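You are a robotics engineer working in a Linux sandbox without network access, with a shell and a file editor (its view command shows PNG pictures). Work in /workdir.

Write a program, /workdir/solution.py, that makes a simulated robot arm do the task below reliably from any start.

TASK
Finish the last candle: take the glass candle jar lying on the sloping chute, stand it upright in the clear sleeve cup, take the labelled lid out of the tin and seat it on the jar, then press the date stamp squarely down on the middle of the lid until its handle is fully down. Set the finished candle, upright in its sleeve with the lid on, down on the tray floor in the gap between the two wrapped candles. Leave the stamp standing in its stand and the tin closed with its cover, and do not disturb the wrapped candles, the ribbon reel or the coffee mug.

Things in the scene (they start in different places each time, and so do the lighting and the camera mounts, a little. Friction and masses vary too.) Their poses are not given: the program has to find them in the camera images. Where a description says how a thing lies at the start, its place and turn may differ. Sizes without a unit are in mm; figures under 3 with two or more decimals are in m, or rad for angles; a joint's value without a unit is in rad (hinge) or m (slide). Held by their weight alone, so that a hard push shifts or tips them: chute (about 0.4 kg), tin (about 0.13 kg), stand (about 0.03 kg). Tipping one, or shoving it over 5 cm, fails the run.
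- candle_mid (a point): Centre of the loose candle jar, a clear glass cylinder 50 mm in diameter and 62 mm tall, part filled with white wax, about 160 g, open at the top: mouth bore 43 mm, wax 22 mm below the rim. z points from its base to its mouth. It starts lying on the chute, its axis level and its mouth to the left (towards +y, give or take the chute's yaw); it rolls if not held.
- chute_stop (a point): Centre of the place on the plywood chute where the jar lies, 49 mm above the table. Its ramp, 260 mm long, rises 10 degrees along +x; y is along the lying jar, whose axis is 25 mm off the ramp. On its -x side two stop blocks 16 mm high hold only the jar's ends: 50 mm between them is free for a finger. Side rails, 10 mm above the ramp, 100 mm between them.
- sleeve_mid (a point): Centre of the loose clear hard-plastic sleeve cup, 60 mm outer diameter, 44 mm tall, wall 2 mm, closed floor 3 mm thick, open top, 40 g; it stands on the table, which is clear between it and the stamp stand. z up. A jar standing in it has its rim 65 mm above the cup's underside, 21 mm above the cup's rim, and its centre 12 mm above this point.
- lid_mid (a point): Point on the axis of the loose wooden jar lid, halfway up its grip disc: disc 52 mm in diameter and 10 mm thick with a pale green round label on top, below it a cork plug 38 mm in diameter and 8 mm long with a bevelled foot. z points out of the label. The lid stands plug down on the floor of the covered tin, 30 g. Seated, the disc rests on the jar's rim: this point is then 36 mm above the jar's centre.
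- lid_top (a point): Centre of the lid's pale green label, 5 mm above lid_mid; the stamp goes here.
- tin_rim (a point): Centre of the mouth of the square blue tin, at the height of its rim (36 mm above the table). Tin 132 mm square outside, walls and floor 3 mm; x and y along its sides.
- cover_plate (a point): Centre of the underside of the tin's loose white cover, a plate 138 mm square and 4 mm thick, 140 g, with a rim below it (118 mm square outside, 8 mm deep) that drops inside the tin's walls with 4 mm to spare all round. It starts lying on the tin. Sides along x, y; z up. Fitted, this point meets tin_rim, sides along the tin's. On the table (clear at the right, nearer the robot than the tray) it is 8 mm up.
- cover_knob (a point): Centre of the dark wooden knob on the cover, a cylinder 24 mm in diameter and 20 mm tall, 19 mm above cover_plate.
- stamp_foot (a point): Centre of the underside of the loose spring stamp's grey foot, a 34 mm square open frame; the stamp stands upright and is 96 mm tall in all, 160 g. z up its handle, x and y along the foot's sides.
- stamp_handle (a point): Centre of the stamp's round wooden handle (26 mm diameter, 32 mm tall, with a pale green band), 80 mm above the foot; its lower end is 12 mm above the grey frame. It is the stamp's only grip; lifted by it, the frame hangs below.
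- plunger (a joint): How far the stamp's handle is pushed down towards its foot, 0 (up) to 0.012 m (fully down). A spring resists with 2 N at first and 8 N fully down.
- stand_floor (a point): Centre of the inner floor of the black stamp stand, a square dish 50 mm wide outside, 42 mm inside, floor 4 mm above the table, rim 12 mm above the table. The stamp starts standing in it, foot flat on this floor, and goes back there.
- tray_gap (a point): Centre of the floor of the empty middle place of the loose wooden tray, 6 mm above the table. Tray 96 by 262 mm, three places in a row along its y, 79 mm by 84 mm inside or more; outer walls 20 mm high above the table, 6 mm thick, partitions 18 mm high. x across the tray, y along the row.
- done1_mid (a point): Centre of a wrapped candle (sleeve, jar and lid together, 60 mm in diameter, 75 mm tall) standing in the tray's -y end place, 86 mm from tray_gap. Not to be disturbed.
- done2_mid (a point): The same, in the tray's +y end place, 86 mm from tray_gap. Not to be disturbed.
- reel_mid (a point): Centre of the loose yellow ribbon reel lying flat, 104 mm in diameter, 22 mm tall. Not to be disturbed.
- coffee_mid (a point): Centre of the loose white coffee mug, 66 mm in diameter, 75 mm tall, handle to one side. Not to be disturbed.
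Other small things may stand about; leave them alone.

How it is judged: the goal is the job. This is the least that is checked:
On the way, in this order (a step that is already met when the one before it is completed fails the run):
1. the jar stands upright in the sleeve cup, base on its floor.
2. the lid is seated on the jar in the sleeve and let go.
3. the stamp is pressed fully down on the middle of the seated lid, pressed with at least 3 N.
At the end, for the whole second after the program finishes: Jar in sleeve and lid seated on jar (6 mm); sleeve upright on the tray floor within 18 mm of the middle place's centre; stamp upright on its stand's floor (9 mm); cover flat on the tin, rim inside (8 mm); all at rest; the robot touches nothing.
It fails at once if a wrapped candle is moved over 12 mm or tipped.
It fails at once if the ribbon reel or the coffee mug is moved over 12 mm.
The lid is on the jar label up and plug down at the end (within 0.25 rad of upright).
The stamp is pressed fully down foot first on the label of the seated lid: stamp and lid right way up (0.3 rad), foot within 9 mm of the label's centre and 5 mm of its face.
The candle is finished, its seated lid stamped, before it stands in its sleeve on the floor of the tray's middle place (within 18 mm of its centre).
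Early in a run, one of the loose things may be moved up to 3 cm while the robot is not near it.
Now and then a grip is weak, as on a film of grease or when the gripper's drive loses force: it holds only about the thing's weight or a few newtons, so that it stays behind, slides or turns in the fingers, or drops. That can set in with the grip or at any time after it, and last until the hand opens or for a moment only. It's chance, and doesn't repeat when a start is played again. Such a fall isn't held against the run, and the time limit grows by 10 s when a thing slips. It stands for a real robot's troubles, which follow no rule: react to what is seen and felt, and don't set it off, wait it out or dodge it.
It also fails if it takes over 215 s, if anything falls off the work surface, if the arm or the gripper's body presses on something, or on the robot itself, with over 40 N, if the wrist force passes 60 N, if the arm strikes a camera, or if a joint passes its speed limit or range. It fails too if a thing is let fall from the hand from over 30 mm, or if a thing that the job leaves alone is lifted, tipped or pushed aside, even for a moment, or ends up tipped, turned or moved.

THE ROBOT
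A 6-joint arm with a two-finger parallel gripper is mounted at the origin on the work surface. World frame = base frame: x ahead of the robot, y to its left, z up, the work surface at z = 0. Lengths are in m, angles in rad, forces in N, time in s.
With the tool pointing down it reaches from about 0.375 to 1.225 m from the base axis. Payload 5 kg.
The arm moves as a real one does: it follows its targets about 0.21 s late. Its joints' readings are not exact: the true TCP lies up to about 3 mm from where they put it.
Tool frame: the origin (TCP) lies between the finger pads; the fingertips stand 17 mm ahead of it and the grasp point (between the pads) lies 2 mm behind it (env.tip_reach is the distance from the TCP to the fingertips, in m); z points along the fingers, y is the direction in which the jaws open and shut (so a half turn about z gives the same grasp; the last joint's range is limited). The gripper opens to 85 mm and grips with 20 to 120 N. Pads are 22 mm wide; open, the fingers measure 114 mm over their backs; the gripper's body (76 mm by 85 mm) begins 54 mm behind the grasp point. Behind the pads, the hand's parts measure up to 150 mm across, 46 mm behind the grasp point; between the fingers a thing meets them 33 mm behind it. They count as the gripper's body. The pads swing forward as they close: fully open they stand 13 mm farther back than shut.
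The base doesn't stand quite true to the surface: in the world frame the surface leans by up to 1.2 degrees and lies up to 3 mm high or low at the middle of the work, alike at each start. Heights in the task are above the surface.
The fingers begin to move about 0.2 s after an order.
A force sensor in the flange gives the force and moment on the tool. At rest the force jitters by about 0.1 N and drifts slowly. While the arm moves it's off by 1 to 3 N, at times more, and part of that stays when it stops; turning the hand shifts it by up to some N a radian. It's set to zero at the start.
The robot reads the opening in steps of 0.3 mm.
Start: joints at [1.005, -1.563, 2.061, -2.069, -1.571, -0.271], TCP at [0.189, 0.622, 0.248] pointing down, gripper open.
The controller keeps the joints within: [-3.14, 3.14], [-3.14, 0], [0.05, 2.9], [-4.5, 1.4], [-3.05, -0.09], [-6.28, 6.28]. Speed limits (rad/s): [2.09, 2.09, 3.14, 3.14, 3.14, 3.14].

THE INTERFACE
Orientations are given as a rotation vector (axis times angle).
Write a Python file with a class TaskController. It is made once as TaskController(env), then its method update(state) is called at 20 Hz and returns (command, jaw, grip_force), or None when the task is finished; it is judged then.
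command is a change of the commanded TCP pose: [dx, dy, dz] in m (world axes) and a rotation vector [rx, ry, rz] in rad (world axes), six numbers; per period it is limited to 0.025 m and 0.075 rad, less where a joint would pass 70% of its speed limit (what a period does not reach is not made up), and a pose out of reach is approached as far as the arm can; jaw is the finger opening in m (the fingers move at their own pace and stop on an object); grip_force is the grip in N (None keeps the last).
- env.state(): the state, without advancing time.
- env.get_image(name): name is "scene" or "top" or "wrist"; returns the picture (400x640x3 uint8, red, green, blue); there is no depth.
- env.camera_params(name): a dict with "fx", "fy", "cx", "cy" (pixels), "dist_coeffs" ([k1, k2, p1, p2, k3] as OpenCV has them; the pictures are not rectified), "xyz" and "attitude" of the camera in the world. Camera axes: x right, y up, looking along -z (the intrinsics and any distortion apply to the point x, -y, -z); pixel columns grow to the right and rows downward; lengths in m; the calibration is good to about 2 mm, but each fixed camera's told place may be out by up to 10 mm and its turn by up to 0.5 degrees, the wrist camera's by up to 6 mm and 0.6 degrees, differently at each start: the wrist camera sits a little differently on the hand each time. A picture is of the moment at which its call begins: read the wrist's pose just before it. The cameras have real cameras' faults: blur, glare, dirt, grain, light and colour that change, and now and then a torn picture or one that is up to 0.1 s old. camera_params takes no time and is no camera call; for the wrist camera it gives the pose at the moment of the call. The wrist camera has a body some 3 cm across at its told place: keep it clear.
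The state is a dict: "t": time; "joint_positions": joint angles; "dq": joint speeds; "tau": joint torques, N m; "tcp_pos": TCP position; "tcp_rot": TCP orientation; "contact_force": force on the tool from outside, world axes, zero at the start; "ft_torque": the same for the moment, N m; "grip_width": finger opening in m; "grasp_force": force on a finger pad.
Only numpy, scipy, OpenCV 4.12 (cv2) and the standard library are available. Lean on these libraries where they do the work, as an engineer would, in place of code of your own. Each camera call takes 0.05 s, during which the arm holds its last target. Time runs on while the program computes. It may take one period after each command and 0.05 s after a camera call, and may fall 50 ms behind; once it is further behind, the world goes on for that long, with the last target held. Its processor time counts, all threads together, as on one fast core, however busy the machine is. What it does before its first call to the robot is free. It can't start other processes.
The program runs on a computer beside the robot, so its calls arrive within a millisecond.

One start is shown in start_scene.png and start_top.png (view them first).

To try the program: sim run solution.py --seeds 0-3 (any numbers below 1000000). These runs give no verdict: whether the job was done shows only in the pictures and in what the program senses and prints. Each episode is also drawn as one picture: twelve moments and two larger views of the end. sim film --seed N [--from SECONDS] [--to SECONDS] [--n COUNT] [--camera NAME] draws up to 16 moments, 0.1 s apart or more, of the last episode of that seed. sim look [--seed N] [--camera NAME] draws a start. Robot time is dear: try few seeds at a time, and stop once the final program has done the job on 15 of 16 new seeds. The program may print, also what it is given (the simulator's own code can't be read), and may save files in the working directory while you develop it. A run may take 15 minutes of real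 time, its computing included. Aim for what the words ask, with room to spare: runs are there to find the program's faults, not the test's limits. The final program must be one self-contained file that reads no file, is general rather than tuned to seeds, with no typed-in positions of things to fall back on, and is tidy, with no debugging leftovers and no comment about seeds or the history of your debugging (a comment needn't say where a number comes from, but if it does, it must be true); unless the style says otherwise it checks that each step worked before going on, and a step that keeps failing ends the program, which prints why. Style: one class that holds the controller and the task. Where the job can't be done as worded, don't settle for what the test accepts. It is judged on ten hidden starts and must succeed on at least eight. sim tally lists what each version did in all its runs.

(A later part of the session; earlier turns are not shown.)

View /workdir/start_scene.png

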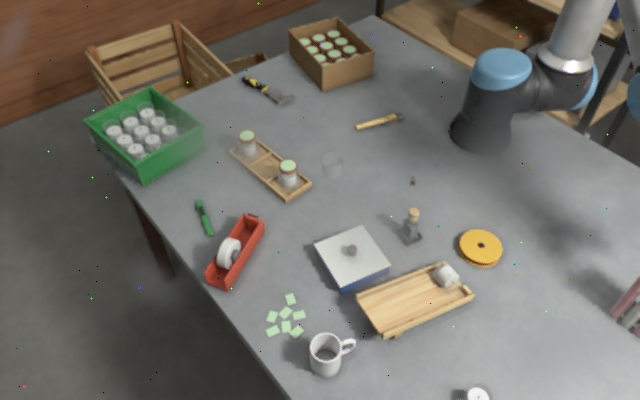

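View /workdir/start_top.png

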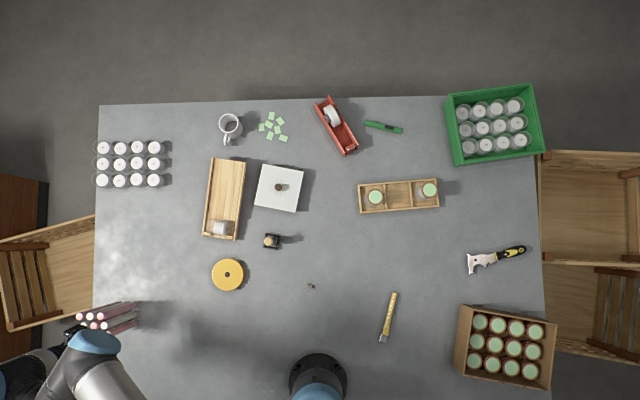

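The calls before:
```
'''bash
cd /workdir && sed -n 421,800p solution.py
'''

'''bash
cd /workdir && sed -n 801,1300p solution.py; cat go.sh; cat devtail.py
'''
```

```text
        yield from self.grasp(lying, hands[0])
        yield from self.put(spot, heading + turn)

    @staticmethod
    def lean_over(lying, pose, roll=0.0):
        xy = place(pose) + SWINGS[lying.split()[1]][0] * np.exp(1j * pose[3])
        return pose_at(xy, pose[2] + GRIPS[lying].height, QUARTER / 2 + wrap(pose[3] - QUARTER / 2), roll, QUARTER / 2)

    def leaning_grasp(self, name):
        """Measure the lying thing. Gives the hand pose that grips it from its top end, if there is room."""
        lying, roll = "lying " + name, 0.0
        if name == "jar" and self.seated(lying, "chute") and np.sin(self.things[lying][3] - self.things["chute"][3]) > 0.99:
            chute = yield from self.locate("chute", self.things[lying][3], 0.27, turn=True)
            axis, roll = 1j * np.exp(1j * chute[3]), -RAMP
            poses = np.array([self.seat(lying, "chute") + pose_at(shift * axis, 0, QUARTER)
                              for shift in np.arange(-0.021, 0.022, 0.001)])
            scores = self.score(lying, [self.view], poses, 0.002)
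            self.things[lying] = pose = poses[scores.argmax()]
            self.doubtful.add(name)
            require(scores.max() > 0.25, "cannot see the jar on the chute")
        else:
            pose = yield from self.locate(lying, self.hand[3], turn=True)
        grasp = self.lean_over(lying, pose, roll)
        wrist = place(grasp) + 0.19 * np.exp(1j * grasp[3])
        room = self.clearance(grasp[None], GRIPS[lying].opening, ignore=(lying, "chute") if roll else (lying,))[0]
        return grasp if abs(wrist) > NEAREST_REACH and room > 0.004 else None

    def set_upright(self, name):
        _, height, above_axis = SWINGS[name]
        self.held.hang, self.held.footprint = height + 0.007, 0.8 * height * np.exp(1j * np.arange(6))
        target = self.standing_place(self.held.name, height)
        yield from self.carry(target + [0, 0, 0.018, 0, 0, 0])
        self.things[name] = pose_at(place(target) + above_axis * np.exp(1j * target[3]), 0, target[3])
        self.held.airborne = False
        yield from self.settle(0.001)
        yield from self.creep(0.026, 2.5, speed=0.007)
        landed = self.tcp()[2]
        yield from self.release()
        require(abs(landed - height) < 0.004, f"the {name} moved in the fingers")

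    def pick(self, name, heading):
        yield from self.grasp(name, np.r_[self.things[name][:3] + [0, 0, GRIPS[name].height], heading, 0, 0])

    def grasp(self, name, grasp):
        grip = GRIPS[name]
        self.jaw = self.opening = grip.opening
        self.grip_force = grip.force
        self.doubtful.add(name.split()[-1])
        yield from self.travel(np.r_[grasp[:2], self.safe_height(), grasp[3:]])
        yield from self.settle(0.002)
        if self.tries:      # after a setback the thing may lie badly
            yield from self.move(grasp + [0, 0, 0.022, 0, 0, 0], speed=0.15, guard=10)
        yield from self.move(grasp, speed=0.02 if self.tries else 0.15, guard=10)
        yield from self.settle(0.0005, guard=10)
        for _ in range(TRIES):
            yield from self.set_jaw(0.0)
            view = yield from self.photograph()
            width = self.state["grip_width"]
            require(abs(width - grip.width) < 0.004, f"the fingers closed to {width * 1000:.0f} mm on the {name}")
            if self.grip_is_firm():
                break
            print(f"{self.state['t']:.0f} s: the grip on the {name} is weak, gripping again")
            yield from self.set_jaw(grip.opening)
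        else:
            raise RuntimeError(f"the grip on the {name} stays weak")
        pose = self.things.pop(name)
        offset, turn = place(pose - grasp[:4]) * np.exp(-1j * grasp[3]), pose[3] - grasp[3]
        self.held = SimpleNamespace(name=name, width=width, hang=grasp[2] - pose[2], offset=offset, turn=turn,
                                    footprint=offset + self.footprint(name, turn), view=view, airborne=True)

    def grip_is_firm(self):
        return self.state["grasp_force"] > 0.5 * self.grip_force

    def hover(self, pose, heading, depth=0.0):
        """Bring the held thing to just above `pose`. Gives the hand pose that sets it there, and its slide."""
        target = pose_at(place(pose) - self.held.offset * np.exp(1j * heading), pose[2] + self.held.hang, heading, 0, 0)
        yield from self.carry(target + [0, 0, depth + CARRY_MARGIN, 0, 0, 0])
        return target, (yield from self.measure_slide())

    def put(self, pose, heading, depth=0.0):
        """Set the held thing down at `pose`, which lies `depth` deep in an opening."""
        target, slide = yield from self.hover(pose, heading, depth)
        height = target[2] + (slide or 0.0)
        if depth:
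            yield from self.approach(height + depth + 0.003)
            require(not (yield from self.creep(height + depth - 0.002, 3.0, 0.005)), f"the {self.held.name} met the rim")
        self.things[self.held.name] = np.r_[pose[:3], heading + self.held.turn]
        self.held.airborne = False
        yield from self.approach(height + 0.003)
        yield from self.creep(target[2] - 0.004, 2.5, 0.005)
        yield from self.release()

    def put_in(self, holder, heading):
        """Seat the held thing in its holder, then look to see that it is there."""
        name = self.held.name
        yield from self.put(self.seat(name, holder), heading, SEATS[name, holder].depth)
        yield from self.locate(name, heading, 0.32 if name == "cover" else 0.22, turn=name == "cover")
        self.doubtful.add(name)
        require(self.seated(name, holder), f"the {name} is not seated in the {holder}")
        self.doubtful.discard(name)

    def approach(self, height):
        if self.hand[2] > height + 0.001:
            yield from self.move(np.r_[self.hand[:2], height, self.hand[3:]], speed=0.045, guard=6)
            yield from self.settle(0.0006, guard=6)

    def press(self, label, height):
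        """Push the stamp's handle down to its stop; the foot is expected to land with the TCP at `height`."""
        yield from self.approach(height + 0.003)
        self.held.airborne = False
        self.things["stamp"] = np.r_[label[:3], self.hand[3] + self.held.turn]
        unloaded = self.state["contact_force"][2]
        require((yield from self.creep(height - 0.005, 2.0)), "the stamp's foot did not bear on the lid")
        landed = self.tcp()[2]
        stopped = yield from self.creep(landed - STROKE - 0.003, 13.0, relax=-0.0004)
        yield from self.wait(0.4)
        stroke = landed - self.tcp()[2]
        firm = self.grip_is_firm()
        while self.hand[2] < landed and self.state["contact_force"][2] > unloaded + 2.0:
            self.hand = self.hand + [0, 0, 0.015 * PERIOD, 0, 0, 0]
            yield from self.tick()
        require(stopped and firm and stroke > STROKE - 0.0025, "the handle did not reach its stop")
        self.held.airborne = True
        del self.things["stamp"]

    def release(self):
        self.held = None
        yield from self.set_jaw(self.opening)
        yield from self.rise()

    # ------------------------------------------------------------------ moving

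    def world_pose(self):
        tilt, origin = self.table_frame(self.calibration)
        return origin + tilt.apply(self.hand[:3]), tilt * Rotation.from_euler("ZXY", self.hand[3:]) * TOOL_DOWN

    def tcp(self):
        tilt, origin = self.table_frame(self.calibration)
        return tilt.inv().apply(self.state["tcp_pos"] - origin)

    def tick(self, guard=None, rest_force=None):
        """Let a period pass, watching the grip and, if there is a guard, the wrist force."""
        yield
        if self.held and self.state["grip_width"] < self.held.width - 0.004:
            name, yaw, self.held = self.held.name, self.hand[3] + self.held.turn, None
            self.things.setdefault(name, np.r_[self.tcp()[:2], 0, yaw])
            self.hand = np.r_[self.hand[:2], max(self.hand[2], self.tcp()[2] + 0.003), self.hand[3:]]
            raise RuntimeError(f"the {name} slipped out of the fingers")
        if guard and np.linalg.norm(self.state["contact_force"] - rest_force) > guard:
            self.halt(0.003)
            raise RuntimeError("unexpected contact")

    def halt(self, lift=0.0):
        self.hand = np.r_[self.tcp() + [0, 0, lift], self.hand[3:]]

    def wait(self, seconds):
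        for _ in range(round(seconds / PERIOD)):
            yield from self.tick()

    def path(self, target, shares, bend=(0j, 0j)):
        """Hand poses on a Bezier curve to `target`, whose inner control points are `bend` off the straight line."""
        aside = 3 * shares * (1 - shares) * ((1 - shares) * bend[0] + shares * bend[1])
        poses = self.hand + (target - self.hand) * shares[:, None]
        poses[:, :2] += np.c_[aside.real, aside.imag]
        return poses

    def move(self, target, speed=0.45, guard=None, bend=(0j, 0j)):
        """A smooth move; `speed` is the peak."""
        distance = 8 * np.linalg.norm(np.diff(self.path(target, np.linspace(0, 1, 9), bend)[:, :3], axis=0), axis=1).max()
        angle = np.linalg.norm((target - self.hand)[3:])
        duration = max(1.5 * distance / speed, 1.5 * angle / 1.2, np.sqrt(6 * distance / 1.5))
        times, rest_force = np.linspace(0, 1, int(np.ceil(duration / PERIOD)) + 1)[1:], self.state["contact_force"]
        for self.hand in self.path(target, times ** 2 * (3 - 2 * times), bend):
            yield from self.tick(guard, rest_force)

    def settle(self, tolerance=0.0002, guard=None):
        """Wait for the arm to catch up, making up for any motion the speed limits cut off."""
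        rest_force, lags = self.state["contact_force"], []
        while len(lags) < 80:
            position, rotation = self.world_pose()
            actual = Rotation.from_rotvec(self.state["tcp_rot"])
            lags.append(np.linalg.norm(self.state["tcp_pos"] - position) + 0.2 * (rotation * actual.inv()).magnitude())
            still = len(lags) > 4 and np.ptp(lags[-4:]) < 0.00015
            if lags[-1] < tolerance or (still and lags[-1] < 0.001):
                return
            if still and np.linalg.norm(self.state["contact_force"] - rest_force) < 5 and len(lags) % 6 == 0:
                self.sent = (self.state["tcp_pos"], actual)
            yield from self.tick(guard, rest_force)
        raise RuntimeError("the arm does not reach its target")

    def creep(self, floor, limit, speed=0.0035, relax=0.0001):
        """Sink slowly to `floor`. Stops, and gives True, if the upward force grows by `limit`."""
        forces = []
        for _ in range(3):
            yield from self.tick()
            forces.append(self.state["contact_force"][2])
        while self.tcp()[2] > floor + 0.0002:
            self.hand = np.r_[self.hand[:2], max(self.hand[2] - speed * PERIOD, floor - 0.001), self.hand[3:]]
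            yield from self.tick()
            if self.state["contact_force"][2] - np.mean(forces) > limit:
                self.hand[2] = self.tcp()[2] + relax
                return True
        self.hand[2] = floor
        return False

    def set_jaw(self, opening):
        self.jaw = opening
        widths = []
        while len(widths) < 8 or (np.ptp(widths[-4:]) > 0.0004 and len(widths) < 50):
            yield from self.tick()
            widths.append(self.state["grip_width"])

    def safe_height(self):
        """A TCP height at which the empty hand clears everything."""
        tops = [pose[2] + solid[4] for name, pose in self.things.items() for solid in SOLIDS[name]]
        return max(tops + [0.1]) + 0.035

    def rise(self):
        if self.hand[2] < self.safe_height() - 0.001:
            yield from self.move(np.r_[self.hand[:2], self.safe_height(), self.hand[3:]])

    def travel(self, target):
        yield from self.rise()
        yield from self.move(target)

    def carry(self, target):
        """Take the held thing to `target`, low, and around tall things where that is a short way."""
        height, bend = self.plan_route(target)
        yield from self.move(np.r_[self.hand[:2], height, self.hand[3:]], speed=0.2)
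        yield from self.settle(0.008)
        yield from self.move(np.r_[target[:2], height, target[3:]], speed=0.35, bend=bend)
        if height > target[2] + 0.001:
            yield from self.settle(0.003)
        yield from self.move(target, speed=0.2)

    def plan_route(self, target):
        """The carrying height and the bend of the route with the least sum of height and detour."""
        way = place(target - self.hand)
        asides = 1j * np.exp(1j * np.angle(way)) * np.array([0, 0.07, -0.07, 0.15, -0.15, 0.25, -0.25])
        bends = [(first, second) for first in np.r_[asides, asides[1:] - way / 3]
                 for second in np.r_[asides, asides[1:] + way / 3]]
        paths = np.array([self.path(target, np.linspace(0, 1, 25), bend) for bend in bends])
        xy = paths[..., 0] + 1j * paths[..., 1]
        detours = 0.1 * abs(np.diff(xy)).sum(axis=1) + 0.02 * abs(np.array(bends)).sum(axis=1)
        detours += 10 * ((NEAREST_REACH - abs(xy)).clip(0) + (abs(xy) - 0.75).clip(0)).max(axis=1)
        lowest = max(target[2], self.carrying_height(paths[0, [0, -1]]).max())
        best = (np.inf, None, None)
        for batch in np.array_split(np.argsort(detours), 12):
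            if lowest + detours[batch[0]] >= best[0]:
                break
            heights = self.carrying_height(paths[batch].reshape(-1, 6)).reshape(len(batch), -1).max(axis=1).clip(lowest)
            index = np.argmin(heights + detours[batch])
            if heights[index] + detours[batch[index]] < best[0]:
                best = (heights[index] + detours[batch[index]], heights[index], bends[batch[index]])
        return best[1:]

    # ------------------------------------------------------------------ choosing places

    def solids(self, xy, ignore=()):
        """For each known solid, the distance across the table from the places to it, and its top."""
        for name, pose in self.things.items():
            if name not in ignore:
                local = (xy - place(pose)) * np.exp(-1j * pose[3])
                for centre, half_x, half_y, rounding, height in SOLIDS[name]:
                    dx, dy = abs(local.real - centre.real) - half_x, abs(local.imag - centre.imag) - half_y
                    outside = np.sqrt(dx.clip(0) ** 2 + dy.clip(0) ** 2)
                    yield outside + np.maximum(dx, dy).clip(None, 0) - rounding, pose[2] + height

    def gap(self, xy, z, ignore=()):
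        """Distance from points to the nearest known thing."""
        return np.min([np.maximum(beside, z - top) for beside, top in self.solids(xy, ignore)], axis=0)

    @staticmethod
    def footprint(name, yaw):
        _, half_x, half_y, rounding, _ = SOLIDS[name][0]
        if rounding:
            return np.r_[0, rounding * np.exp(2j * np.pi * np.arange(8) / 8)]
        return (np.linspace(-half_x, half_x, 6)[:, None] + 1j * np.linspace(-half_y, half_y, 6)).ravel() * np.exp(1j * yaw)

    @staticmethod
    def hand_points(hands, opening):
        """Places and heights of points on the hand's hull, one row for each hand pose."""
        half = opening / 2
        rings = ((0.011, half + 0.015, 0.014), (0.013, half + 0.017, -0.015), (0.019, half + 0.033, -0.045),
                 (0.038, 0.043, -0.056), (0.038, 0.043, -0.100), (0.050, 0.050, -0.170))
        points = [(sx * x, sy * y, z) for x, y, z in rings for sx in (-1, 1) for sy in (-1, 0, 1)]
        points += [(x, y, -0.107) for x in (0.050, 0.092) for y in (-0.040, 0.004)]      # the camera
        rotations = (Rotation.from_euler("ZXY", hands[:, 3:]) * TOOL_DOWN).as_matrix()
        x, y, z = np.einsum("mij,nj->imn", rotations, points) + hands.T[:3, :, None]
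        return x + 1j * y, z

    def clearance(self, hands, opening, ignore=()):
        return self.gap(*self.hand_points(hands, opening), ignore).min(axis=1)

    def carrying_height(self, hands):
        """The TCP height at which the hand and its load clear everything, for each hand pose."""
        hull, z = self.hand_points(hands, self.held.width)
        load = hands[:, :1] + 1j * hands[:, 1:2] + self.held.footprint * np.exp(1j * hands[:, 3:4])
        xy = np.hstack([hull, load])
        below = np.hstack([hands[:, 2:3] - z, np.full(load.shape, self.held.hang)])
        ground = np.where(self.free_room(xy) < 0.008, 0.018, 0.0)
        for beside, top in self.solids(xy):
            ground = np.maximum(ground, np.where(beside < CARRY_MARGIN, top, 0.0))
        return (ground + below).max(axis=1) + CARRY_MARGIN

    def best_heading(self, name, *poses):
        """The heading, near the present one, that leaves the open hand room to grip the thing at all the poses."""
        headings, grip = np.radians(np.arange(-60, 150, 7.5)), GRIPS[name]
        room = np.full(len(headings), 0.015)
        for pose in poses:
            hands = np.array([[*pose[:2], pose[2] + grip.height, heading, 0, 0] for heading in headings])
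            stack = [other for other in GRIPS.keys() | {"sleeve"}
                     if other in self.things and abs(place(self.things[other] - pose)) < 0.012]
            room = np.minimum(room, self.clearance(hands, grip.opening, ignore=stack + [name]))
        return headings[np.argmax(room - 0.002 * abs(headings - self.hand[3]))]

    def free_room(self, xy):
        """Distance from places on the table to anything seen on it in the sweep."""
        return self.sample(self.clutter.distance, (xy - self.clutter.corner) / self.clutter.cell)

    def table_places(self, step):
        poses = self.grid(*WORK_AREA, step)
        xy = poses[:, 0] + 1j * poses[:, 1]
        return xy[(abs(xy) > NEAREST_REACH + 0.03) & (abs(xy) < 0.72)]

    def free_places(self, near):
        """Places with room for the fingers, the nearest first."""
        xy = self.table_places(0.015)
        room = np.minimum(self.gap(xy, 0.0), self.free_room(xy[None])[0] + 0.015)
        room[abs(xy - place(self.things["tin"])) < 0.07] = 0
        return xy[np.argsort(abs(xy - near) - 5 * room.clip(None, 0.08))]

    def standing_place(self, name, height):
        """A leaning hand pose that stands the held thing on free table, near where it is wanted."""
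        near = place(self.things["sleeve"]) * 0.7 + place(self.hand) * 0.3
        hands = np.array([pose_at(spot, height, np.angle(spot) + turn, 0, -QUARTER / 2)
                          for spot in self.free_places(near)[:60] for turn in np.radians(np.arange(80, 200, 15))])
        xy = hands[:, 0] + 1j * hands[:, 1]
        room = np.minimum(self.clearance(hands, GRIPS[name].opening), self.gap(xy, 0.0) - 0.045)
        cost = abs(xy - near) + 0.05 * abs(hands[:, 3] - self.hand[3]) - 20 * room.clip(None, 0.032)
        return hands[np.argmin(cost)]

    def parking_place(self, name, pose):
        """A pose on free table for a thing, as near as may be to `pose`."""
        xy = self.table_places(0.01)
        xy = xy[abs(xy - place(self.things["tin"])) > 0.1]
        points = xy[:, None] + self.footprint(name, pose[3])
        elbow_room = 0.01 if name == "cover" else 0.03
        room = np.minimum(self.gap(points, 0.0) - elbow_room, self.free_room(points)).min(axis=1)
        if name.startswith("lying"):
            hands = np.array([self.lean_over(name, pose_at(spot, 0, pose[3])) for spot in xy])
            room = np.minimum(room, self.clearance(hands, GRIPS[name].opening, ignore=(name,)))
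        return pose_at(xy[np.argmin(abs(xy - place(pose)) - 30 * room.clip(None, 0.025))], 0, pose[3])

    # ------------------------------------------------------------------ looking

    def photograph(self):
        yield from self.settle()
        camera, state = self.env.camera_params("wrist"), self.env.state()
        self.view = self.make_view([self.env.get_image("wrist") for _ in range(3)], camera, state)
        yield from self.tick()
        return self.view

    def sweep(self):
        self.jaw, views = OPEN, []
        for pose in SWEEP:
            yield from self.travel(np.r_[pose, 0, 0])
            views.append((yield from self.photograph()))
        return views

    def view_of(self, xy, z, heading, distance):
        """A picture from `distance` above a point, which shows clear of the fingers."""
        height = max(z + distance - CAMERA_UP, self.safe_height())
        xy -= (CAMERA_AHEAD - 0.17 * (height + CAMERA_UP - z)) * np.exp(1j * heading)
        yield from self.rise()
        self.jaw = OPEN
        yield from self.move(pose_at(xy * max(1, NEAREST_REACH / abs(xy)), height, heading, 0, 0))
        return (yield from self.photograph())

    def locate(self, name, heading, distance=0.22, turn=False):
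```

```text
        """Measure a thing from close by, within 4 cm of where it is believed to be."""
        pose, base = self.things[name], name.split()[-1]
        step = 0.002 if MODELS[name][0].kind == RIDGE else 0.004
        yaws = pose[3] + np.arange(-0.24, 0.25, 0.06) if turn else [pose[3]]
        for shift in (0, 0.04j, -0.04j):        # glare or a smudge may spoil one viewpoint
            view = yield from self.view_of(place(pose) + shift * np.exp(1j * heading),
                                           pose[2] + MODELS[name][0].top.mean(), heading, distance + abs(shift) / 2)
            found, agreement = self.search(name, [view], self.grid(pose, 0.04, step, pose[2], yaws), step)
            if agreement > 0.45:
                self.things[name] = found
                self.doubtful.discard(base)
                return found
        if name in GRIPS or name == "sleeve":
            self.doubtful.add(base)
        raise RuntimeError(f"cannot see the {name}")

    def hunt(self, name):
        """Find a thing that may have fallen, and how it lies: first near its last place, then anywhere."""
        forms = [form for form in (name, "lying " + name) if form in MODELS]
        last = next(self.things[form] for form in forms if form in self.things)
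        heading = self.hand[3]
        yield from self.move(np.r_[self.hand[:2], max(self.hand[2], 0.21), self.hand[3:]])
        for everywhere in (False, True):
            if everywhere:
                views, area = (yield from self.sweep()), WORK_AREA
            else:
                spot = place(last) + 0.04 * np.exp(1j * heading)
                views, area = [(yield from self.view_of(spot, 0.0, heading, 0.52))], (last, 0.17)
            spot = place(self.best_form(forms, views, *area, last[3])[1])
            views = []
            for shift in (0.05j, -0.05j):
                views.append((yield from self.view_of(spot + shift * np.exp(1j * heading), 0.03, heading, 0.30)))
            form, pose, agreement = self.best_form(forms, views, pose_at(spot), 0.04, last[3])
            if agreement > 0.5:
                break
        else:
            raise RuntimeError(f"cannot find the {name}")
        for other in forms:
            self.things.pop(other, None)
        self.things[form] = pose
        self.doubtful.discard(name)
        heights = [self.seat(*pair)[2] for pair in SEATS if pair[0] == form and self.seated(*pair)]
        pose[2] = heights[0] if heights else pose[2] if pose[2] > 0.004 else 0.0

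    def resting_poses(self, form, poses, ignore):
        """Raise the poses onto whatever stands there, leaving out places where only lookalikes can be."""
        xy = poses[:, 0] + 1j * poses[:, 1] + MODELS[form][0].xy.mean() * np.exp(1j * poses[:, 3])
        poses[:, 2] = np.max([np.where(beside < 0, top, 0.0) for beside, top in self.solids(xy, ignore)], axis=0)
        possible = poses[:, 2] < 0.06
        if form == "cover":
            return np.vstack([poses[possible], poses * [1, 1, 0, 1] + [0, 0, 0.028, 0]])
        possible &= self.gap(xy, 0.0, self.things.keys() - {"tray", "reel", "mug"}) > 0.01
        for (name, holder), seat in SEATS.items():
            if name == form and holder in self.things:
                inside = abs(xy - place(self.things[holder])) < seat.play + 0.012
                poses[inside, 2], possible[inside] = self.seat(name, holder)[2], True
        return poses[possible]

    def best_form(self, forms, views, centre, half_size, yaw):
        """Of the ways a thing may lie, the one the views show best: (form, pose, agreement)."""
        found = []
        for form in forms:
            span = np.pi if form.startswith("lying") else 0.8 if form == "cover" else 0.0
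            turns = np.linspace(-span, span, 18, endpoint=False) if span else np.zeros(1)
            step = 0.008 if span else 0.004
            poses = self.resting_poses(form, self.grid(centre, half_size, step, 0, yaw + turns), forms)
            if not len(poses):
                continue
            scores = self.score(form, views, poses, step)
            for _ in range(3):
                peak = poses[scores.argmax()]
                scores[np.hypot(*(poses[:, :2] - peak[:2]).T) < 0.02] = -1
                # A lying thing's plainest part looks the same end for end.
                flipped = peak + pose_at(2 * MODELS[form][0].xy.mean() * np.exp(1j * peak[3]), 0, np.pi)
                for start in (peak, flipped) if span == np.pi else (peak,):
                    nearby = self.grid(start, 0.009, 0.003, start[2], start[3] + turns[6:13] / 4 if span else [yaw])
                    start = nearby[self.score(form, views, nearby, 0.003).argmax()]
                    pose, agreement = self.fit(form, views, start, turn=span > 0, rise=len(views) > 1)
                    if -0.008 < pose[2] < start[2] + 0.03:
                        found.append((self.score(form, views, pose[None], 0.002)[0] + agreement, form, pose, agreement))
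        require(found, f"cannot find the {forms[0]}")
        return max(found, key=lambda candidate: candidate[0])[1:]

    def measure_slide(self):
        """Compare the held thing with how it looked when gripped. Gives how far it has slid, or None if it has not."""
        view, grip = (yield from self.photograph()), GRIPS[self.held.name]
        tcp, top = self.tcp(), MODELS[self.held.name][0].top.mean() - grip.height
        middle, face, sunk = self.project(view, self.camera_pose(view), place(tcp), tcp[2] + np.array([0, top, top - 0.01]))
        row, column, half = int(middle.imag), int(middle.real), int(1300 * grip.width)
        before, now = (self.features(v, grip.channel, BRIGHT, 2) for v in (self.held.view, view))
        match = cv2.matchTemplate(now[row - 160:row + 60, column - half - 12:column + half + 12],
                                  before[row - 120:row + 40, column - half:column + half], cv2.TM_CCOEFF_NORMED)
        _, likeness, _, (_, shift) = cv2.minMaxLoc(match)
        if likeness > 0.3 and abs(shift - 40) <= 3:
            return None
        return float(np.clip(0.01 * (shift - 40) / (sunk - face).imag, 0.0, CARRY_MARGIN - 0.003))

    def ring_candidates(self, name, views):
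        """The likeliest places of a thin ring, away from the known things.

        Each view votes alone, since the thing may have been moved between them.
        """
        poses = self.grid(*WORK_AREA, 0.003)
        poses = poses[self.gap(poses[:, 0] + 1j * poses[:, 1], 0.0) > 0.025]
        xy = poses[:, 0] + 1j * poses[:, 1]
        votes = sum((self.score(name, [view], poses, 0.003) - 0.15).clip(0) for view in views)
        if name == "sleeve":        # it is too faint to count as clutter
            votes[np.concatenate([self.free_room(row[None])[0] for row in np.array_split(xy, 8)]) < 0.012] *= 0.3
        best = []
        for _ in range(3):
            best.append(poses[votes.argmax()])
            votes[abs(xy - place(best[-1])) < 0.04] = -1
        return best

    def map_clutter(self, views):
        """How far each place on the table is from any sharp edge, or from the limit of what was seen."""
        cell, corner = 0.003, 0.2 - 0.6j
        xy = corner + cell * (np.arange(240) + 1j * np.arange(400)[:, None])
        edge = np.full(xy.shape, np.inf)
        for view in views:
            strength = sum(cv2.morphologyEx(cv2.blur(view.channels[name], (3, 3)), cv2.MORPH_GRADIENT, np.ones((7, 7)))
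                           for name in ("grey", "warm"))
            pixels = self.project(view, self.camera_pose(view), xy, 0.004)
            edge = np.minimum(edge, np.where(self.sample(view.clear, pixels) > 0.99, self.sample(strength, pixels), np.inf))
        distance = cell * cv2.distanceTransform((edge < 45).astype(np.uint8), cv2.DIST_L2, 3)
        return SimpleNamespace(distance=distance, cell=cell, corner=corner)

    # ------------------------------------------------------------------ measuring

    @staticmethod
    def make_view(frames, camera, state):
        """A wrist picture, split into the channels the models use, and where it was taken from."""
        red, green, blue = cv2.split(np.median(frames, axis=0).astype(np.float32))
        total = red + green + blue + 60
        channels = {"grey": (red + green + blue) / 3, "blue": blue,
                    "warm": 400 * (red - blue) / total, "green": 400 * (green - red) / total}
        for name in ("grey", "blue"):
            channels[name] = channels[name] * (140 / max(float(np.median(channels[name][::4, ::4])), 20.0))
        channels["shade"] = -channels["grey"]
        clear = np.ones(red.shape, np.float32)
        clear[240:, :255] = clear[240:, 505:] = clear[370:] = 0      # the open fingers
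        return SimpleNamespace(
            channels=channels, clear=clear, cache={}, focal=camera["fx"],
            centre=camera["cx"] + 1j * camera["cy"], xyz=np.array(camera["xyz"]),
            axes=Rotation.from_rotvec(camera["attitude"]).as_matrix() * [1, -1, -1],
            tcp=state["tcp_pos"], tool=Rotation.from_rotvec(state["tcp_rot"]))

    @staticmethod
    def table_frame(calibration):
        return Rotation.from_rotvec([*calibration[6:8], 0]), np.array([0, 0, calibration[8]])

    def camera_pose(self, view, calibration=None):
        """Axes and place of the camera in the table frame."""
        calibration = self.calibration if calibration is None else calibration
        tilt, origin = self.table_frame(calibration)
        to_table = tilt.as_matrix().T
        axes = view.axes @ cv2.Rodrigues(calibration[:3])[0]
        return to_table @ axes, to_table @ (view.xyz + view.axes @ calibration[3:6] - origin)

    @staticmethod
    def project(view, camera, xy, z):
        """Pixels (column + i row) of points."""
        axes, xyz = camera
        dx, dy, dz = xy.real - xyz[0], xy.imag - xyz[1], z - xyz[2]
        u, v, depth = (dx * a[0] + dy * a[1] + dz * a[2] for a in axes.T)
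        return view.centre + view.focal * (u + 1j * v) / np.maximum(depth, 0.01)

    def trace(self, view, camera, part, poses):
        """Pixels of an outline and its outward normals in the picture, one row for each pose."""
        poses = np.atleast_2d(poses)
        turn = np.exp(1j * poses[:, 3:])
        xy, normal = poses[:, :1] + 1j * poses[:, 1:2] + turn * part.xy, turn * part.normal
        axes, xyz = camera
        facing = ((complex(*xyz[:2]) - xy) * normal.conj()).real > 0
        z = poses[:, 2:3] + np.where(facing, part.bottom, part.top)
        normal = normal.real * complex(*axes[0, :2]) + normal.imag * complex(*axes[1, :2])
        return self.project(view, camera, xy, z), normal / np.abs(normal)

    @staticmethod
    def sample(image, pixels):
        return cv2.remap(image, pixels.real.astype(np.float32), pixels.imag.astype(np.float32), cv2.INTER_LINEAR)

    @staticmethod
    def features(view, channel, kind, blur):
        """Gradient (or curvature, for a ridge) scaled so that faint and strong edges count alike."""
        key = (channel, kind == RIDGE, blur)
        if key not in view.cache:
            image = cv2.GaussianBlur(view.channels[channel], (0, 0), blur)
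            layers = [cv2.Sobel(image, -1, *order, scale=blur / 8) for order in ((1, 0), (0, 1))]
            slope = layers[0] ** 2 + layers[1] ** 2
            size = np.sqrt(slope + 4.0 ** 2)
            if kind == RIDGE:
                layers = [cv2.Sobel(image, -1, *order, scale=blur ** 2 / 4) for order in ((2, 0), (0, 2), (1, 1))]
                size = np.sqrt(sum(layer ** 2 for layer in layers) + 5 * slope + 0.6 ** 2)
            view.cache[key] = cv2.merge([-layer / size for layer in layers])
        return view.cache[key]

    def score(self, name, views, poses, step):
        """How well the pictures show the thing at each pose, from -1 to 1; `step` is the slack."""
        total, seen = np.zeros(len(poses)), np.zeros(len(poses))
        for view in views:
            camera = self.camera_pose(view)
            height = MODELS[name][0].top.mean() + poses[0, 2]
            middle = self.project(view, camera, poses[:, 0] + 1j * poses[:, 1], height) - view.centre
            near = np.flatnonzero((abs(middle.real) < 350) & (abs(middle.imag) < 240))
            blur = max(1.5, round(0.5 * step * view.focal / (camera[1][2] - height)))
            for rows in np.array_split(near, len(near) // 2000 + 1) if len(near) else ():
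                for part in MODELS[name]:
                    pixels, n = self.trace(view, camera, part, poses[rows])
                    f = self.sample(self.features(view, part.channel, part.kind, blur), pixels)
                    if part.kind == RIDGE:
                        match = f[..., 0] * n.real ** 2 + f[..., 1] * n.imag ** 2 + 2 * f[..., 2] * n.real * n.imag
                    else:
                        match = f[..., 0] * n.real + f[..., 1] * n.imag
                        match = abs(match) if part.kind == EITHER else part.kind * match
                    clear = self.sample(view.clear, pixels)
                    total[rows] += (match * clear).sum(axis=1)
                    seen[rows] += clear.sum(axis=1)
        count = sum(len(part.xy) for part in MODELS[name])
        return total / np.maximum(seen, count * min(len(views), 1.5))

    @staticmethod
    def grid(centre, half_size, step, z=0.0, yaws=(0.0,)):
        xs, ys = (c + np.arange(-h, h + step / 2, step) for c, h in zip(centre, np.broadcast_to(half_size, 2)))
        return np.stack(np.meshgrid(xs, ys, [z], yaws), axis=-1).reshape(-1, 4)

    def search(self, name, views, poses, step):
        """The best of the candidate poses, refined to the edges."""
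        best = poses[np.argmax(self.score(name, views, poses, step))]
        return self.fit(name, views, best, turn=np.ptp(poses[:, 3]) > 0)

    def find_edges(self, view, part, pixels, normals, reach):
        """The strongest edge within `reach` pixels along each normal, and whether it is clear."""
        offsets = np.arange(-reach - 3, reach + 3.1, 0.5)
        line = pixels[:, None] + normals[:, None] * offsets
        profile = sum(self.sample(view.channels[part.channel], line + 1j * normals[:, None] * side)
                      for side in (-2, -1, 0, 1, 2)) / 5
        profile = cv2.GaussianBlur(profile, (9, 1), 2)
        if part.kind == RIDGE:
            response = np.minimum(profile[:, 6:-6] - profile[:, :-12], profile[:, 6:-6] - profile[:, 12:])
            response += profile[:, 6:-6] - (profile[:, :-12] + profile[:, 12:]) / 2
        else:
            response = profile[:, 4:-8] - profile[:, 8:-4]
            response = abs(response) if part.kind == EITHER else part.kind * response
        index, rows = response[:, 1:-1].argmax(axis=1) + 1, np.arange(len(pixels))
        left, peak, right = (response[rows, index + k] for k in (-1, 0, 1))
        shift = np.clip((right - left) / np.maximum(2 * (2 * peak - left - right), 1e-6), -0.5, 0.5)
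        clear = (peak > (1.5 if part.kind == RIDGE else 3.0)) & (peak >= np.maximum(left, right))
        return pixels + normals * (offsets[6:-6][index] + shift / 2), clear

    def match(self, name, views, pose, reach):
        """Tie the model to the edges near `pose`. Gives a misfit function and the number of samples in sight."""
        ties, seen = [], 0
        for index, view in enumerate(views):
            camera = self.camera_pose(view)
            for part in MODELS[name]:
                pixels, normals = (a[0] for a in self.trace(view, camera, part, pose))
                visible = self.sample(view.clear, pixels[None])[0] > 0.99
                if visible.any():
                    edges, clear = self.find_edges(view, part, pixels, normals, reach)
                    ties.append((index, part, edges, normals, visible & clear))
                    seen += visible.sum()

        def misfit(pose, cameras):
            return np.concatenate([[]] + [
                ((self.trace(views[i], cameras[i], part, pose)[0][0] - edges) * normals.conj()).real[use]
                for i, part, edges, normals, use in ties])

        return misfit, seen

    def fit(self, name, views, pose, turn=False, rise=False):
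        """Fit the model to the edges. Gives the pose and the share of the outline that agrees."""
        pose, free = np.array(pose, float), np.array([True, True, rise, turn])
        cameras = [self.camera_pose(view) for view in views]
        for reach in (7, 4, 3):
            misfit, seen = self.match(name, views, pose, reach)
            if len(misfit(pose, cameras)) < 8:
                return pose, 0.0

            def residuals(values):
                trial = pose.copy()
                trial[free] = values[1:]        # the first value is how far blur widens the outline
                return np.r_[misfit(trial, cameras) + values[0], 2 * values[0]]

            values, error = robust_solve(residuals, np.r_[0, pose[free]], 1.0)
            pose[free] = values[1:]
        count = sum(len(part.xy) for part in MODELS[name])
        return pose, np.sum(abs(error[:-1]) < 1.8) / max(seen, 0.8 * count)

    def match_fingers(self, views):
        """Find the open fingertips in the pictures. Gives their misfit as a function of the calibration."""
        view = SimpleNamespace(**vars(views[0]))
        view.channels, view.cache = {"grey": np.median([v.channels["grey"] for v in views], axis=0)}, {}
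        to_tool = view.tool.inv().as_matrix()

        def camera(calibration):
            return (to_tool @ view.axes @ cv2.Rodrigues(calibration[:3])[0],
                    to_tool @ (view.xyz + view.axes @ calibration[3:6] - view.tcp))

        shifts = (np.arange(-30, 31)[:, None] + 1j * np.arange(-30, 31)).reshape(-1, 1)
        ties = []
        for side in (1j, -1j):
            xy = np.r_[np.linspace(-0.005, 0.003, 12) + side * FINGER_SIDE,
                       FINGER_FRONT + side * (FINGER_SIDE + np.linspace(0.001, 0.006, 12))]
            part = outline(xy, np.repeat([-side, 1], 12), FINGER_TIP, FINGER_TIP, "grey", DARK)
            pixels, normals = (a[0] for a in self.trace(view, camera(np.zeros(6)), part, np.zeros(4)))
            slope = self.sample(self.features(view, part.channel, part.kind, 1.5), pixels + shifts)
            best = shifts[(slope[..., 0] * normals.real + slope[..., 1] * normals.imag).sum(axis=1).argmin()]
            edges, clear = self.find_edges(view, part, pixels + best, normals, 3)
            ties.append((xy[clear], edges[clear], normals[clear]))
        xy, edges, normals = (np.concatenate(column) for column in zip(*ties))
        require(len(xy) > 24, "cannot see the fingertips")
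        return lambda calibration: ((self.project(view, camera(calibration), xy, FINGER_TIP) - edges) * normals.conj()).real

    def calibrate(self, views, landmarks):
        """Adjust the camera mount and the table plane until all views agree on the landmarks."""
        poses = np.array([pose for _, pose in landmarks])
        spread = np.array([0.01, 0.01, 0.01, 0.005, 0.005, 0.005, 0.03, 0.03, 0.02])
        fingers = self.match_fingers(views)
        for reach in (14, 6, 3):
            misfits = [self.match(name, views, pose, reach)[0] for (name, _), pose in zip(landmarks, poses)]

            def residuals(values):
                cameras = [self.camera_pose(view, values[:9]) for view in views]
                steps = values[9:].reshape(-1, 4)       # x, y, yaw, and how far blur widens the outline
                edges = [misfit(pose + [dx, dy, 0, turn], cameras) + 1000 * wider
                         for misfit, pose, (dx, dy, turn, wider) in zip(misfits, poses, steps)]
                return np.concatenate(edges + [fingers(values), values[:9] / spread, values[9:] / 0.1])

            start = np.r_[self.calibration, np.zeros(poses.size)]
            values, error = robust_solve(residuals, start, reach / 5)
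            self.calibration = values[:9]
            poses[:, [0, 1, 3]] += values[9:].reshape(-1, 4)[:, :3]
#!/bin/bash
cd /workdir; mkdir -p runs; cat solution.py devtail.py $2 > dev.py; sim run dev.py --seeds $1


import pickle, time
np.set_printoptions(precision=1, suppress=True, linewidth=200)
_Base = TaskController
class TaskController(_Base):
    def __init__(s, env):
        s.id = '%d' % (env.camera_params('top')['xyz'][0] * 1e6); print('id', s.id)
        s.log = []; s.shots = []; s.fits = []
        super().__init__(env)
    def say(s, *a):
        print('%.1f' % s.state['t'], *a)
    def update(s, st):
        s.log.append((st, s.hand.copy(), s.tcp(), s.jaw, s.held.name if s.held else None))
        try:
            r = super().update(st)
        except Exception:
            s.dump(); raise
        if r is None or (len(s.log) % 400 == 0 and s.held): s.dump()
        return r
    def dump(s):
        pickle.dump((s.shots, s.log, s.fits, s.calibration, s.clutter), open('/workdir/runs/%s.pkl' % s.id, 'wb'))
    def make_view(s, frames, camera, state):
        v = _Base.make_view(frames, camera, state); v.n = len(s.shots)
        s.shots.append((cv2.imencode('.jpg', cv2.max(cv2.min(frames[0], frames[1]), cv2.min(cv2.max(frames[0], frames[1]), frames[2])), [1, 96, cv2.IMWRITE_JPEG_SAMPLING_FACTOR, cv2.IMWRITE_JPEG_SAMPLING_FACTOR_444])[1], camera, state)); return v
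    def fit(s, name, views, pose, *a, **k):
        p, q = super().fit(name, views, pose, *a, **k)
        if s.__dict__.get('quiet'): return p, q
        if len(views) != 2: s.fits.append((name, [v.n for v in views], p.copy(), q))
        if len(views) == 1 or (name in ('sleeve', 'mug') and q>.4): s.say('fit', name, 'v%d' % views[0].n, p * 1000, '%.2f' % q, (p - s.things[name]) * 1000 if name in s.things else '')
        return p, q
    def measure_slide(s):
        r = yield from super().measure_slide()
        if r is not None: s.say('SLIDE', s.held.name, r)
        return r
    def best_form(s, *a):
        s.quiet = 1; r = super().best_form(*a); s.quiet = 0; s.say('HUNT v%d' % a[1][0].n, r[0], r[1] * 1000, '%.2f' % r[2]); s.fits.append((r[0], [v.n for v in a[1]], r[1].copy(), 1)); return r
    def plan_route(s, t):
        t0 = time.process_time(); r = super().plan_route(t); s.say('route', s.held.name, 'bottom %.0f' % ((r[0] - s.held.hang) * 1000), np.round(r[1], 2) * 100, '%.2f s' % (time.process_time() - t0)); return r
    def calibrate(s, *a):
        r = super().calibrate(*a); s.say('calib', s.calibration * 1000); return r
    def creep(s, floor, limit, *a, **k):
        r = yield from super().creep(floor, limit, *a, **k)
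        if r or limit != 3.0: s.say('creep', s.held and s.held.name, r, 'above floor %.1f' % ((s.tcp()[2] - floor) * 1000))
        return r
    def set_jaw(s, o):
        yield from super().set_jaw(o)
        if o == 0: s.say('grip %.1f' % (s.state['grip_width'] * 1000), '%.0f N' % s.state['grasp_force'], s.hand * 1000)
```

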